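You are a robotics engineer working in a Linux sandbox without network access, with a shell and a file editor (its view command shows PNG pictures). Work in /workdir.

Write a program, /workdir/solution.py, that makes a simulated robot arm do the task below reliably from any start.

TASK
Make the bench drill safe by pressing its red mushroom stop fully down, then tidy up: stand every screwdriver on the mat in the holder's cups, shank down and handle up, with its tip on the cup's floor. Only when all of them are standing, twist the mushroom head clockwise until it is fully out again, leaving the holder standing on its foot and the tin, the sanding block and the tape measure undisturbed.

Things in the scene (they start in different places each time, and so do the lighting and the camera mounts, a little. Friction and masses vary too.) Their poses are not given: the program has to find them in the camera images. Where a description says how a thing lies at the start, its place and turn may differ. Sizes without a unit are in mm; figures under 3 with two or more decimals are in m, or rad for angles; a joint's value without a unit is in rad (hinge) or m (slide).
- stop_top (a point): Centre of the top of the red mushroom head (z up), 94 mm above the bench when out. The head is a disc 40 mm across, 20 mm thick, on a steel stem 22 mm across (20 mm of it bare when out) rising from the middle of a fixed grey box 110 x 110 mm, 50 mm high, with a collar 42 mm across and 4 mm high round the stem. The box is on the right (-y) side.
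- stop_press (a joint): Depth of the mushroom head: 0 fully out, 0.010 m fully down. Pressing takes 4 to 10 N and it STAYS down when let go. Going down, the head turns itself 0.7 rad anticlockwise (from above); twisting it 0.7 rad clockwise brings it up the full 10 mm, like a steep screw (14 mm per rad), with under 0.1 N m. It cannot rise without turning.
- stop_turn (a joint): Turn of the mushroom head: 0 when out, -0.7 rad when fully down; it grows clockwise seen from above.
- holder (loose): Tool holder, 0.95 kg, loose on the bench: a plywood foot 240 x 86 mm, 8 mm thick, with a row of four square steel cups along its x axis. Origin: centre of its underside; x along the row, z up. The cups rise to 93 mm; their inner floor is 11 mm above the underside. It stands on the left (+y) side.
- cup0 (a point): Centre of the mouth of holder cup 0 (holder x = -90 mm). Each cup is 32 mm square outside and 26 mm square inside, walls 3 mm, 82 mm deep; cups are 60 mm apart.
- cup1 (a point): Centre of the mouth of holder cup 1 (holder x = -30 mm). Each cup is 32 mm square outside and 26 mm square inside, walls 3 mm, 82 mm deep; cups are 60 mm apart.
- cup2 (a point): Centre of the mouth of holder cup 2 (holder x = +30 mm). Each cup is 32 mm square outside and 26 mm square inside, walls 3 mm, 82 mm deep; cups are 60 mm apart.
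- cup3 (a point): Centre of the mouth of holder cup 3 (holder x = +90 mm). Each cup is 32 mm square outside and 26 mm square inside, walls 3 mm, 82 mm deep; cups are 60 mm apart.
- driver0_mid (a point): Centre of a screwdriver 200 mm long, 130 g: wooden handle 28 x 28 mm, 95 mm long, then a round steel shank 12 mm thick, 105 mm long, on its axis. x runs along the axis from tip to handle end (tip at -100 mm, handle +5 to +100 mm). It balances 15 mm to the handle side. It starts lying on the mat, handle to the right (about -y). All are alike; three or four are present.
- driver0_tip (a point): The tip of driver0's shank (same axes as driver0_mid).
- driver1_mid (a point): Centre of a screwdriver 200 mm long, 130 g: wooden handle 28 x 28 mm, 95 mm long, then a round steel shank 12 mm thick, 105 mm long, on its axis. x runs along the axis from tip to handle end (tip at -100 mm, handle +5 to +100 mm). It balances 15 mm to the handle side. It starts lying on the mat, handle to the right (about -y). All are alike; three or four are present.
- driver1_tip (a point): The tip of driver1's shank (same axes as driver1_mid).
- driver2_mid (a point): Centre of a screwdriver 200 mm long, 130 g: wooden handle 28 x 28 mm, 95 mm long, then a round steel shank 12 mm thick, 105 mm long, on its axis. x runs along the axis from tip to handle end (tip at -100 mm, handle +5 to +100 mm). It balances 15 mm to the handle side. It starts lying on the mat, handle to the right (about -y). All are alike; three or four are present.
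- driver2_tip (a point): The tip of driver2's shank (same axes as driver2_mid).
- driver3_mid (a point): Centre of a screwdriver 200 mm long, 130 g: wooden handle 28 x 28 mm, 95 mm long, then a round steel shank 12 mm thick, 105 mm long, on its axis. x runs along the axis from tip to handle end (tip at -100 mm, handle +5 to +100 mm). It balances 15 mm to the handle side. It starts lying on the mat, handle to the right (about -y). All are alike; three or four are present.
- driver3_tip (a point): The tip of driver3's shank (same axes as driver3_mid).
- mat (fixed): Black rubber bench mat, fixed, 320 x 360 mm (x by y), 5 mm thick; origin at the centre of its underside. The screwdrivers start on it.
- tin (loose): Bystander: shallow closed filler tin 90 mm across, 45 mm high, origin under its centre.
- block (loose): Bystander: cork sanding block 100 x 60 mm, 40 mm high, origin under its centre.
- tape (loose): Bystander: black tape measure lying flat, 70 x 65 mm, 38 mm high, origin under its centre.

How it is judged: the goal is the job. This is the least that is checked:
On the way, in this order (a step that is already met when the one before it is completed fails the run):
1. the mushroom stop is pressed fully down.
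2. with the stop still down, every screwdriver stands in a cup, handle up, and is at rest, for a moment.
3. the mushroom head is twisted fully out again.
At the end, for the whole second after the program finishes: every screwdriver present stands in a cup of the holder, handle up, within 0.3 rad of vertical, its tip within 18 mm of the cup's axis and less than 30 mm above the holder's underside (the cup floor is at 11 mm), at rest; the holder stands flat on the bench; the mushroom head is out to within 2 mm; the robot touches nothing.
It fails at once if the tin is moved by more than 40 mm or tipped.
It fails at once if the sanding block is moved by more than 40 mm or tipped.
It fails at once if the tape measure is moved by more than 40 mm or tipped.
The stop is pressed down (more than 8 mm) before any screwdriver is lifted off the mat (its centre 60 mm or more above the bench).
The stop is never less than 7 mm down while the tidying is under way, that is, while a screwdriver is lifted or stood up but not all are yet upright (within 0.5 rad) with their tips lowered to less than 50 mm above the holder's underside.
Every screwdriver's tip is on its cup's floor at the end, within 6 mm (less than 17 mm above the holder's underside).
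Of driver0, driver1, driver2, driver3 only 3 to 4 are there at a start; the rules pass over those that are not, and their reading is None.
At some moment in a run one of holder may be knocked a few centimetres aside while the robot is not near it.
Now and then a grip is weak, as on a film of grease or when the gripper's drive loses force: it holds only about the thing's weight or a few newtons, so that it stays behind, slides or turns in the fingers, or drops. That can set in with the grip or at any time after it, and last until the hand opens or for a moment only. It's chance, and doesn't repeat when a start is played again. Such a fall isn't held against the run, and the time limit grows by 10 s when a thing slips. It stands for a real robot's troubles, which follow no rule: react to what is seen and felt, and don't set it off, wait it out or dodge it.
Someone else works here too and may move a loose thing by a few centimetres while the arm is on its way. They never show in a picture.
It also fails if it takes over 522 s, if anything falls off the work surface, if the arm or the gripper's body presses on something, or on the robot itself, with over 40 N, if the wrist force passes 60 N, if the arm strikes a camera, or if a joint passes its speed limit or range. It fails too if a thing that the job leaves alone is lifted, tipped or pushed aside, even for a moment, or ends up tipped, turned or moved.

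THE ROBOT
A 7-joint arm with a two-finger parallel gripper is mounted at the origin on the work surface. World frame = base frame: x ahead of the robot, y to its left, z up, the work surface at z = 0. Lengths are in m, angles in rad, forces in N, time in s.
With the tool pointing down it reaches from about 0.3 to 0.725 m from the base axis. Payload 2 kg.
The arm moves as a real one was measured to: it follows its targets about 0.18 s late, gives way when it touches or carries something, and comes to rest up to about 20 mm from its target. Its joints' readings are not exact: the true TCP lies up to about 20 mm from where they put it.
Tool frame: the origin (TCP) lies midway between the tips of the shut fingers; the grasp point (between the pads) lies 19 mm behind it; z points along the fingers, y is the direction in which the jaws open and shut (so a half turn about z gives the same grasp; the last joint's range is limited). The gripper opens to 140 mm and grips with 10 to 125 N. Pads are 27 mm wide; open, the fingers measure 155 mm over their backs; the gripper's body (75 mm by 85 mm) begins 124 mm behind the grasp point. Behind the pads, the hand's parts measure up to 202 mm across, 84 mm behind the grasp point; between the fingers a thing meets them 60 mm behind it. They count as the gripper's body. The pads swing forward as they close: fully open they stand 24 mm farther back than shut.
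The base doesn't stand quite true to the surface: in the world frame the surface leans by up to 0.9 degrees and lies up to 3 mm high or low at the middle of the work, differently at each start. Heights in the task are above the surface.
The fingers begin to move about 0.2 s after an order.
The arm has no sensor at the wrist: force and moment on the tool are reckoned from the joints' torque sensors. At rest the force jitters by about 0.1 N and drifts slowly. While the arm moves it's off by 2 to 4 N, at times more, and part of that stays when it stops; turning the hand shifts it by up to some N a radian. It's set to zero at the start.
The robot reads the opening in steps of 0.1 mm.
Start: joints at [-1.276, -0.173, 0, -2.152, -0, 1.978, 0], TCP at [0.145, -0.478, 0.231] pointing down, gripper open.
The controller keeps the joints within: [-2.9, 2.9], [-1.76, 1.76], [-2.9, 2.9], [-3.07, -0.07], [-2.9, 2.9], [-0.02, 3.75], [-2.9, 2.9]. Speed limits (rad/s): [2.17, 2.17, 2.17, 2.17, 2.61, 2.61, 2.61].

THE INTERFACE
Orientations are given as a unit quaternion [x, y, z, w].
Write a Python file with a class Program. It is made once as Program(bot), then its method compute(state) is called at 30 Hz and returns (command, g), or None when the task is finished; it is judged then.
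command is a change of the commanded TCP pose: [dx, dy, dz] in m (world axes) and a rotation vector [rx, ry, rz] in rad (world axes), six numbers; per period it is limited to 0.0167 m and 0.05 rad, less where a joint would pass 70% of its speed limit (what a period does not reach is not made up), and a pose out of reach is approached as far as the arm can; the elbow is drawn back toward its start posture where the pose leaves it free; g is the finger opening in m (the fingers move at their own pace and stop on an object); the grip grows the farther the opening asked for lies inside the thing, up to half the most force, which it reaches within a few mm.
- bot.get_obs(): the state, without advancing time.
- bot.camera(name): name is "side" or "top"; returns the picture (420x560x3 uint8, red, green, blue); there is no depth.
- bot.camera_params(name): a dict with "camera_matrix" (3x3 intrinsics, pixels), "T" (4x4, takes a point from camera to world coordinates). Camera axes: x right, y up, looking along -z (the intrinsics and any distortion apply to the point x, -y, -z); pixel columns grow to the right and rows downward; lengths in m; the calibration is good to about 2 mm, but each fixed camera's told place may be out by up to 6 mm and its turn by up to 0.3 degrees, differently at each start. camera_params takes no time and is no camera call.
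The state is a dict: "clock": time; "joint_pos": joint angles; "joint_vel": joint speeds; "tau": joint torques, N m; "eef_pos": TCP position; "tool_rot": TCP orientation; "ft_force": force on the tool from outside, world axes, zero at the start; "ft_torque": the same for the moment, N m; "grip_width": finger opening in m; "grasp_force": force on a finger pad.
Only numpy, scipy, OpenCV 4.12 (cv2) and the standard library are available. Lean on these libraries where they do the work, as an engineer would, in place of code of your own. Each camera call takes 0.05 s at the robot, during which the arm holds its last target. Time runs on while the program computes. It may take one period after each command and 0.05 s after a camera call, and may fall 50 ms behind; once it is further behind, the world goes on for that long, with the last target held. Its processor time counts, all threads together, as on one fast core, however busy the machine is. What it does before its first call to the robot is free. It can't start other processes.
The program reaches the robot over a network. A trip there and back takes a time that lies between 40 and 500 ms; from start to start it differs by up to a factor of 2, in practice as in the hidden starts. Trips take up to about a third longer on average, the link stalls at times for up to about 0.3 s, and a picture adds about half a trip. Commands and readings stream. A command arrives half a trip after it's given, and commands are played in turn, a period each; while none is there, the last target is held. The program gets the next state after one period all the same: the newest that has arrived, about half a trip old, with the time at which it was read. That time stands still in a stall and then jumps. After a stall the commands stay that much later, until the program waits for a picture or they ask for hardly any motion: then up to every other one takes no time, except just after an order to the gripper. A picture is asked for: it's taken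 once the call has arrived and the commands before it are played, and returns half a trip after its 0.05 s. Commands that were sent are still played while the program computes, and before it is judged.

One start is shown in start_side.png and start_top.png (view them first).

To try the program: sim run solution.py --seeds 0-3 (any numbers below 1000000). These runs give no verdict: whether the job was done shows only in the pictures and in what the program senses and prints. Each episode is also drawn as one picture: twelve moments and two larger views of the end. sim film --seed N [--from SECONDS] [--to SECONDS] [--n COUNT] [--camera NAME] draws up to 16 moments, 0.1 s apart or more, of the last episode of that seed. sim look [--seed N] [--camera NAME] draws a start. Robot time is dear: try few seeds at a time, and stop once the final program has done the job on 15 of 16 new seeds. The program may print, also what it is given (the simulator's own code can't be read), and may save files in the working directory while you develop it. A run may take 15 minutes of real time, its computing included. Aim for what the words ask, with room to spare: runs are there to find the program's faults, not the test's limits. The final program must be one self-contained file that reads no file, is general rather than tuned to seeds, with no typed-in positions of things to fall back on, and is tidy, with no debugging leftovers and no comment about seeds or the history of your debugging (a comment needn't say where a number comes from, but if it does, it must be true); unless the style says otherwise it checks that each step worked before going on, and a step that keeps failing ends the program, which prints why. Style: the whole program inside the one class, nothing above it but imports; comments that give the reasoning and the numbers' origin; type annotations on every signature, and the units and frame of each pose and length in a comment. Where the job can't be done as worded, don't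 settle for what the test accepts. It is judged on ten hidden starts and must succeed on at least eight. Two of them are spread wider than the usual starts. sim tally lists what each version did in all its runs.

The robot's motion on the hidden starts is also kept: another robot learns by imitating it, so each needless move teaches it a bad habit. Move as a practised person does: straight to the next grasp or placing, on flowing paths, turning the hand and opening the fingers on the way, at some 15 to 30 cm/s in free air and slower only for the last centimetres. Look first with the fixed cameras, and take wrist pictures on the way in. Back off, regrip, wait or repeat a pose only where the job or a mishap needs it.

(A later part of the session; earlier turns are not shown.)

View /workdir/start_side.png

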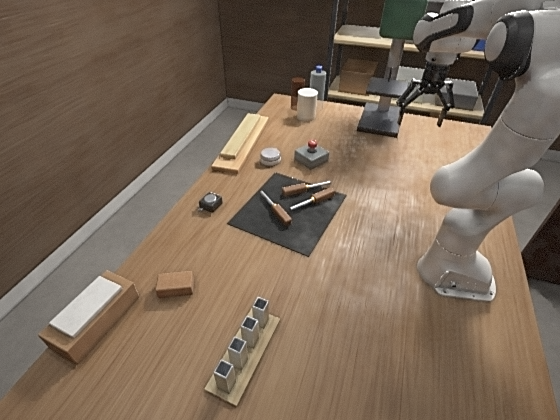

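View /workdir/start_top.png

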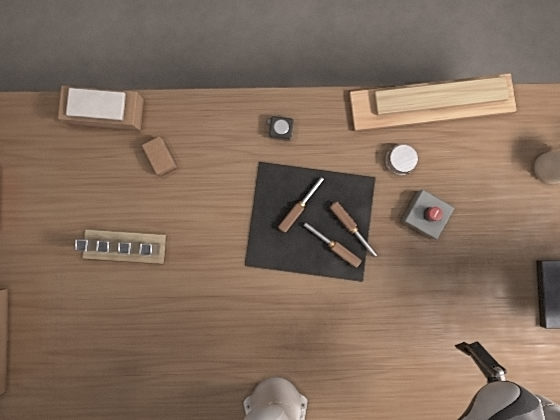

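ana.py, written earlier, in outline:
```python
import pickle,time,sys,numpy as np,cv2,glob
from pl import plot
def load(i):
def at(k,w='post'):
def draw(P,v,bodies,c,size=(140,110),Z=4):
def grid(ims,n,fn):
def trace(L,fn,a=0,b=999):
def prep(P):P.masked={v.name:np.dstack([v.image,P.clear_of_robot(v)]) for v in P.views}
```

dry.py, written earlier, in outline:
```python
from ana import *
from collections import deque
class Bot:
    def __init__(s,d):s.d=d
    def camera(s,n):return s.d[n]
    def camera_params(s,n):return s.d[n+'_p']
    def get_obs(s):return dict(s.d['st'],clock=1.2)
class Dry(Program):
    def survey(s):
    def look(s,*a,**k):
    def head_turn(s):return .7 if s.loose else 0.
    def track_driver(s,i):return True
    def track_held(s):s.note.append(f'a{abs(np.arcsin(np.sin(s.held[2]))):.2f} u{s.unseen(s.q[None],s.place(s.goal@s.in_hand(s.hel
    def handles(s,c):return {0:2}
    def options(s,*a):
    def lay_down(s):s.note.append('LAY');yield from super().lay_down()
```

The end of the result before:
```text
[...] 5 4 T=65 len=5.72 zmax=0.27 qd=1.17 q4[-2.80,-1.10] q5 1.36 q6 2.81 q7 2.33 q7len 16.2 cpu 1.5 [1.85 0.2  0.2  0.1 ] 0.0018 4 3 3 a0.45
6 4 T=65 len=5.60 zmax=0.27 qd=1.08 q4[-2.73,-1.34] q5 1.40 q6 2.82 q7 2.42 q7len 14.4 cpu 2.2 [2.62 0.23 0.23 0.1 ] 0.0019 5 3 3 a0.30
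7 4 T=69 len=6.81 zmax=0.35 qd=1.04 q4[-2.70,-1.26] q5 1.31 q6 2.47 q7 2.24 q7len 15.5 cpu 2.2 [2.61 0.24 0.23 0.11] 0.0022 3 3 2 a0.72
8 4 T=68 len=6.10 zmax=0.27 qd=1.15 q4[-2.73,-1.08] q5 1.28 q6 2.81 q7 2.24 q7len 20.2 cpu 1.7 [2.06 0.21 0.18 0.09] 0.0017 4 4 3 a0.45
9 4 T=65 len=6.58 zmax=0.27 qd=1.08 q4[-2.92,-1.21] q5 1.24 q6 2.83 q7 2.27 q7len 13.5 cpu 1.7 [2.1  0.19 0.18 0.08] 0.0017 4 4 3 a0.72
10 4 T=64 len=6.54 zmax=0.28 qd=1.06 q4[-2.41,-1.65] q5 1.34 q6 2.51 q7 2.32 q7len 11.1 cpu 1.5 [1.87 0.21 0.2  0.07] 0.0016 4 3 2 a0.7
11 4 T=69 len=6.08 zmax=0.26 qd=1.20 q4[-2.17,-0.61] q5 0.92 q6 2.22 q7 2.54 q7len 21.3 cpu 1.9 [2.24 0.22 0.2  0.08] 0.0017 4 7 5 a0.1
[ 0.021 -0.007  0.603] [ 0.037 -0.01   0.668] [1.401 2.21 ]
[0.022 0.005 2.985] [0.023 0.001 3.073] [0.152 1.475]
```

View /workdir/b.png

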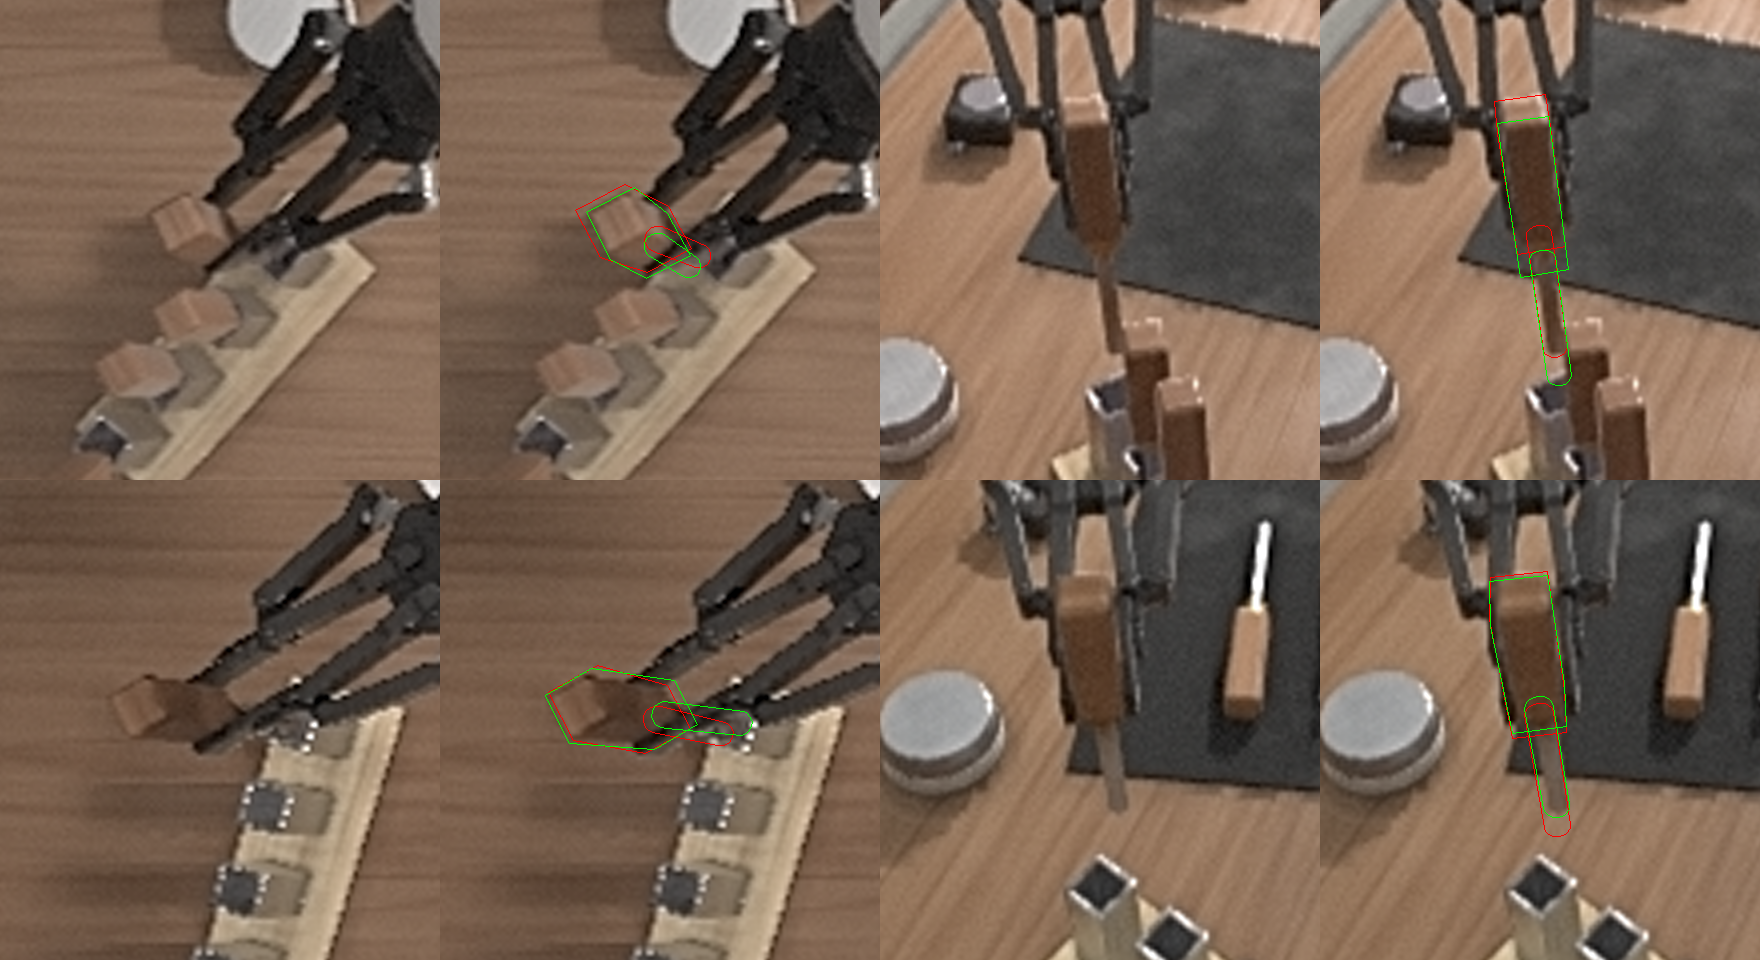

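```bash
cd /workdir; export OMP_NUM_THREADS=1 OPENBLAS_NUM_THREADS=1; cat > t5.py <<'E'
from ana import *
for r in range(int(sys.argv[1]),len(RUNS)):
    L,K=load(r)
    for i,k in enumerate(K):
        if k['pre']['held'] is None or len(k['views'])<2 or k['pre']['goal'][2,3]<.2:continue
        o=f'{r} {i:2d}'
        for m in (0,1):
            P=at(k);H=P.pose('hand');h=P.held
            if m:P.handles(P.filled)
            fit=lambda g,re,st:P.fit_driver(lambda x:H@P.in_hand(x),g,re,st,lambda x:(x[:,0]>0)&(x[:,0]<.108),new=True)
            s,a=fit(h,(0.004, 0.003, 0.02), (0.002, 0.0015, 0.01));_,ro=fit(h + [0.015, 0, 0], (0.015, 0.012, .3), (0.015, 0.004, 0.035));s2,b=fit(np.array([0.054, *ro[1:]]), (0.054, 0.003, 0.03), (0.0035, 0.003, 0.03))
            tip=lambda x:P.place(np.linalg.inv(P.in_hand(h))@P.in_hand(x),P.TIP)[[0,2]]*1e3+[100,0]
            o+=f' | {s:.2f} {tip(a).round(0)} rival {s2:.2f} {tip(b).round(0)}'
        print(o)
    g=np.array([[l[0]['clock'],l[0]['grasp_force'],l[0]['grip_width'],l[-1] is not None,l[2][2,3]] for l in L]);w=(g[:,3]>0)&(g[:,1]<40)
    if w.any():
        j=np.argmax(w);print('weak',[(round(a,2),round(b),round(c*1e3,1),round(z*1e3)) for a,b,c,_,z in g[j-9:j+24:3].tolist()])
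E
python3 t5.py 1; python3 -c "
from dry import *
P,X,Q=run(3,np.random.default_rng(103));i=Q[:,3].argmax();print(i/30,X[i-30:i+30:10],Q[i],P.x[32:35])"
```

```text
1  3 | 1.51 [-2.  2.] rival 1.75 [-11.   5.] | 1.51 [-2.  2.] rival 1.75 [-11.   5.]
1  5 | 2.26 [-1.  1.] rival 2.25 [-3.  1.] | 2.26 [-1.  1.] rival 2.25 [-3.  1.]
1  9 | 1.27 [-1.  3.] rival 1.65 [-13.   1.] | 1.27 [-1.  3.] rival 1.65 [-13.   1.]
1 11 | 2.17 [-2.  1.] rival 2.27 [-4.  1.] | 2.17 [-2.  1.] rival 2.18 [-3.  1.]
weak [(46.57, 63, 25.1, 13), (46.72, 63, 25.1, 13), (46.81, 63, 25.1, 13), (46.89, 33, 26.5, 13), (46.99, 21, 27.0, 13), (47.12, 20, 27.0, 15), (47.21, 17, 27.0, 23), (47.25, 15, 27.0, 29), (47.35, 0, 3.6, 51), (47.46, 0, 0.0, 82), (47.62, 0, 0.0, 128)]
2  4 | 1.88 [-1.  4.] rival 2.56 [-8.  7.] | 1.88 [-1.  4.] rival 2.56 [-8.  7.]
2  6 | 2.17 [1. 0.] rival 2.47 [0. 1.] | 2.17 [1. 0.] rival 2.47 [0. 1.]
2  8 | 1.70 [-1. -0.] rival 1.60 [-12.   1.] | 1.55 [-1. -1.] rival 1.55 [-12.   2.]
2 10 | 2.73 [-3.  3.] rival 2.82 [-3.  3.] | 2.73 [-3.  3.] rival 2.82 [-3.  3.]
weak [(28.74, 0, 48.0, 23), (28.87, 0, 48.0, 18), (28.96, 0, 48.0, 16), (29.06, 35, 26.4, 16), (29.11, 63, 25.0, 17), (29.24, 63, 25.0, 16), (29.36, 63, 25.0, 16), (29.47, 63, 25.0, 16), (29.54, 63, 25.0, 16), (29.59, 63, 25.0, 16), (29.73, 63, 25.0, 18)]
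3  3 | 1.17 [-2.  2.] rival 1.50 [-11.   8.] | 1.17 [-2.  2.] rival 1.50 [-11.   8.]
3  5 | 1.02 [ 2. -2.] rival 1.42 [-15.  11.] | 1.02 [ 2. -2.] rival 1.42 [-15.  11.]
3  7 | 1.49 [0. 2.] rival 1.67 [-18.   6.] | 1.49 [0. 2.] rival 1.67 [-18.   6.]
4  3 | 2.71 [-0.  1.] rival 2.97 [-5. -0.] | 2.71 [-0.  1.] rival 2.97 [-5. -0.]
4  8 | 1.70 [-0.  2.] rival 2.05 [-18.  -9.] | 1.70 [-0.  2.] rival 2.05 [-18.  -9.]
4 10 | 1.11 [-2.  0.] rival 1.28 [-15.  -7.] | 1.11 [-2.  0.] rival 1.28 [-15.  -7.]
4 13 | 1.95 [-1.  0.] rival 2.19 [-24.   3.] | 1.31 [-1.  0.] rival 1.34 [-15.  -2.]
4 16 | 1.69 [-1.  2.] rival 2.21 [-16.  12.] | 1.27 [-1.  2.] rival 1.76 [-18.   0.]
weak [(26.44, 0, 40.2, 15), (26.56, 62, 25.1, 16), (26.68, 62, 25.1, 16), (26.76, 31, 26.6, 16), (26.86, 4, 27.9, 16), (26.98, 3, 27.9, 16), (27.06, 3, 27.9, 16), (27.15, 3, 27.9, 16), (27.28, 3, 27.9, 22), (27.38, 1, 27.9, 36), (27.46, 0, 5.0, 52)]
5  3 | 0.98 [ 1. -0.] rival 1.14 [-13.  14.] | 0.98 [ 1. -0.] rival 1.14 [-13.  14.]
5  5 | 0.63 [0. 2.] rival 1.48 [-0. 14.] | 0.63 [0. 2.] rival 1.48 [-0. 14.]
5  8 | 1.67 [-1.  2.] rival 1.87 [-7.  2.] | 1.67 [-1.  2.] rival 1.87 [-7.  2.]
5 11 | 1.35 [1. 0.] rival 1.67 [-6. -3.] | 1.35 [1. 0.] rival 1.67 [-6. -3.]
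5 14 | 2.58 [ 1. -1.] rival 2.58 [ 1. -1.] | 2.58 [ 1. -1.] rival 2.58 [ 1. -1.]
weak [(31.74, 0, 48.0, 24), (31.87, 0, 48.0, 17), (31.98, 0, 47.1, 16), (32.07, 38, 26.4, 16), (32.16, 63, 25.4, 16), (32.26, 62, 25.4, 16), (32.36, 63, 25.4, 16), (32.47, 62, 25.4, 16), (32.59, 63, 25.4, 16), (32.67, 63, 25.4, 16), (32.77, 62, 25.4, 16)]
6  3 | 1.57 [-1.  1.] rival 1.70 [-7. -0.] | 1.57 [-1.  1.] rival 1.70 [-7. -0.]
6  6 | 1.55 [-2. -1.] rival 1.75 [-19.   9.] | 1.55 [-2. -1.] rival 1.75 [-19.   9.]
6 11 | 2.62 [-1. -1.] rival 2.70 [-4. -1.] | 2.62 [-1. -1.] rival 2.70 [-4. -1.]
6 14 | 1.90 [-2. -1.] rival 1.92 [-15.   6.] | 1.70 [-1. -1.] rival 1.83 [-7. -2.]
weak [(30.88, 62, 25.5, 10), (30.98, 62, 25.5, 10), (31.08, 62, 25.5, 10), (31.19, 26, 27.0, 10), (31.29, 9, 27.6, 10), (31.39, 9, 27.6, 11), (31.5, 9, 27.6, 11), (31.6, 9, 27.6, 11), (31.7, 9, 27.6, 13), (31.81, 67, 25.0, 22), (31.91, 67, 25.0, 40)]
Done: the screwdrivers stand in the holder and the stop is out again.
3 4 T=66 len=5.79 zmax=0.26 qd=1.44 q4[-2.50,-0.45] q5 0.98 q6 2.78 q7 2.51 q7len 17.1 cpu 1.4 [1.67 0.18 0.15 0.07] 0.0013 4 4 4 a0.15 u[0. 0.] 4 a0.15 u[0. 0.] 4 a0.45 u[0. 0.] 4 a0.30 u[0. 0.]
31.166666666666668 [[0.447 0.252 0.14 ]
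 [0.468 0.232 0.135]
 [0.487 0.214 0.13 ]
 [0.505 0.197 0.126]
 [0.523 0.18  0.121]
 [0.541 0.163 0.115]] [-0.008  1.274  0.334 -0.448  0.239  0.874 -1.326] [0.399 0.318 0.572]
```

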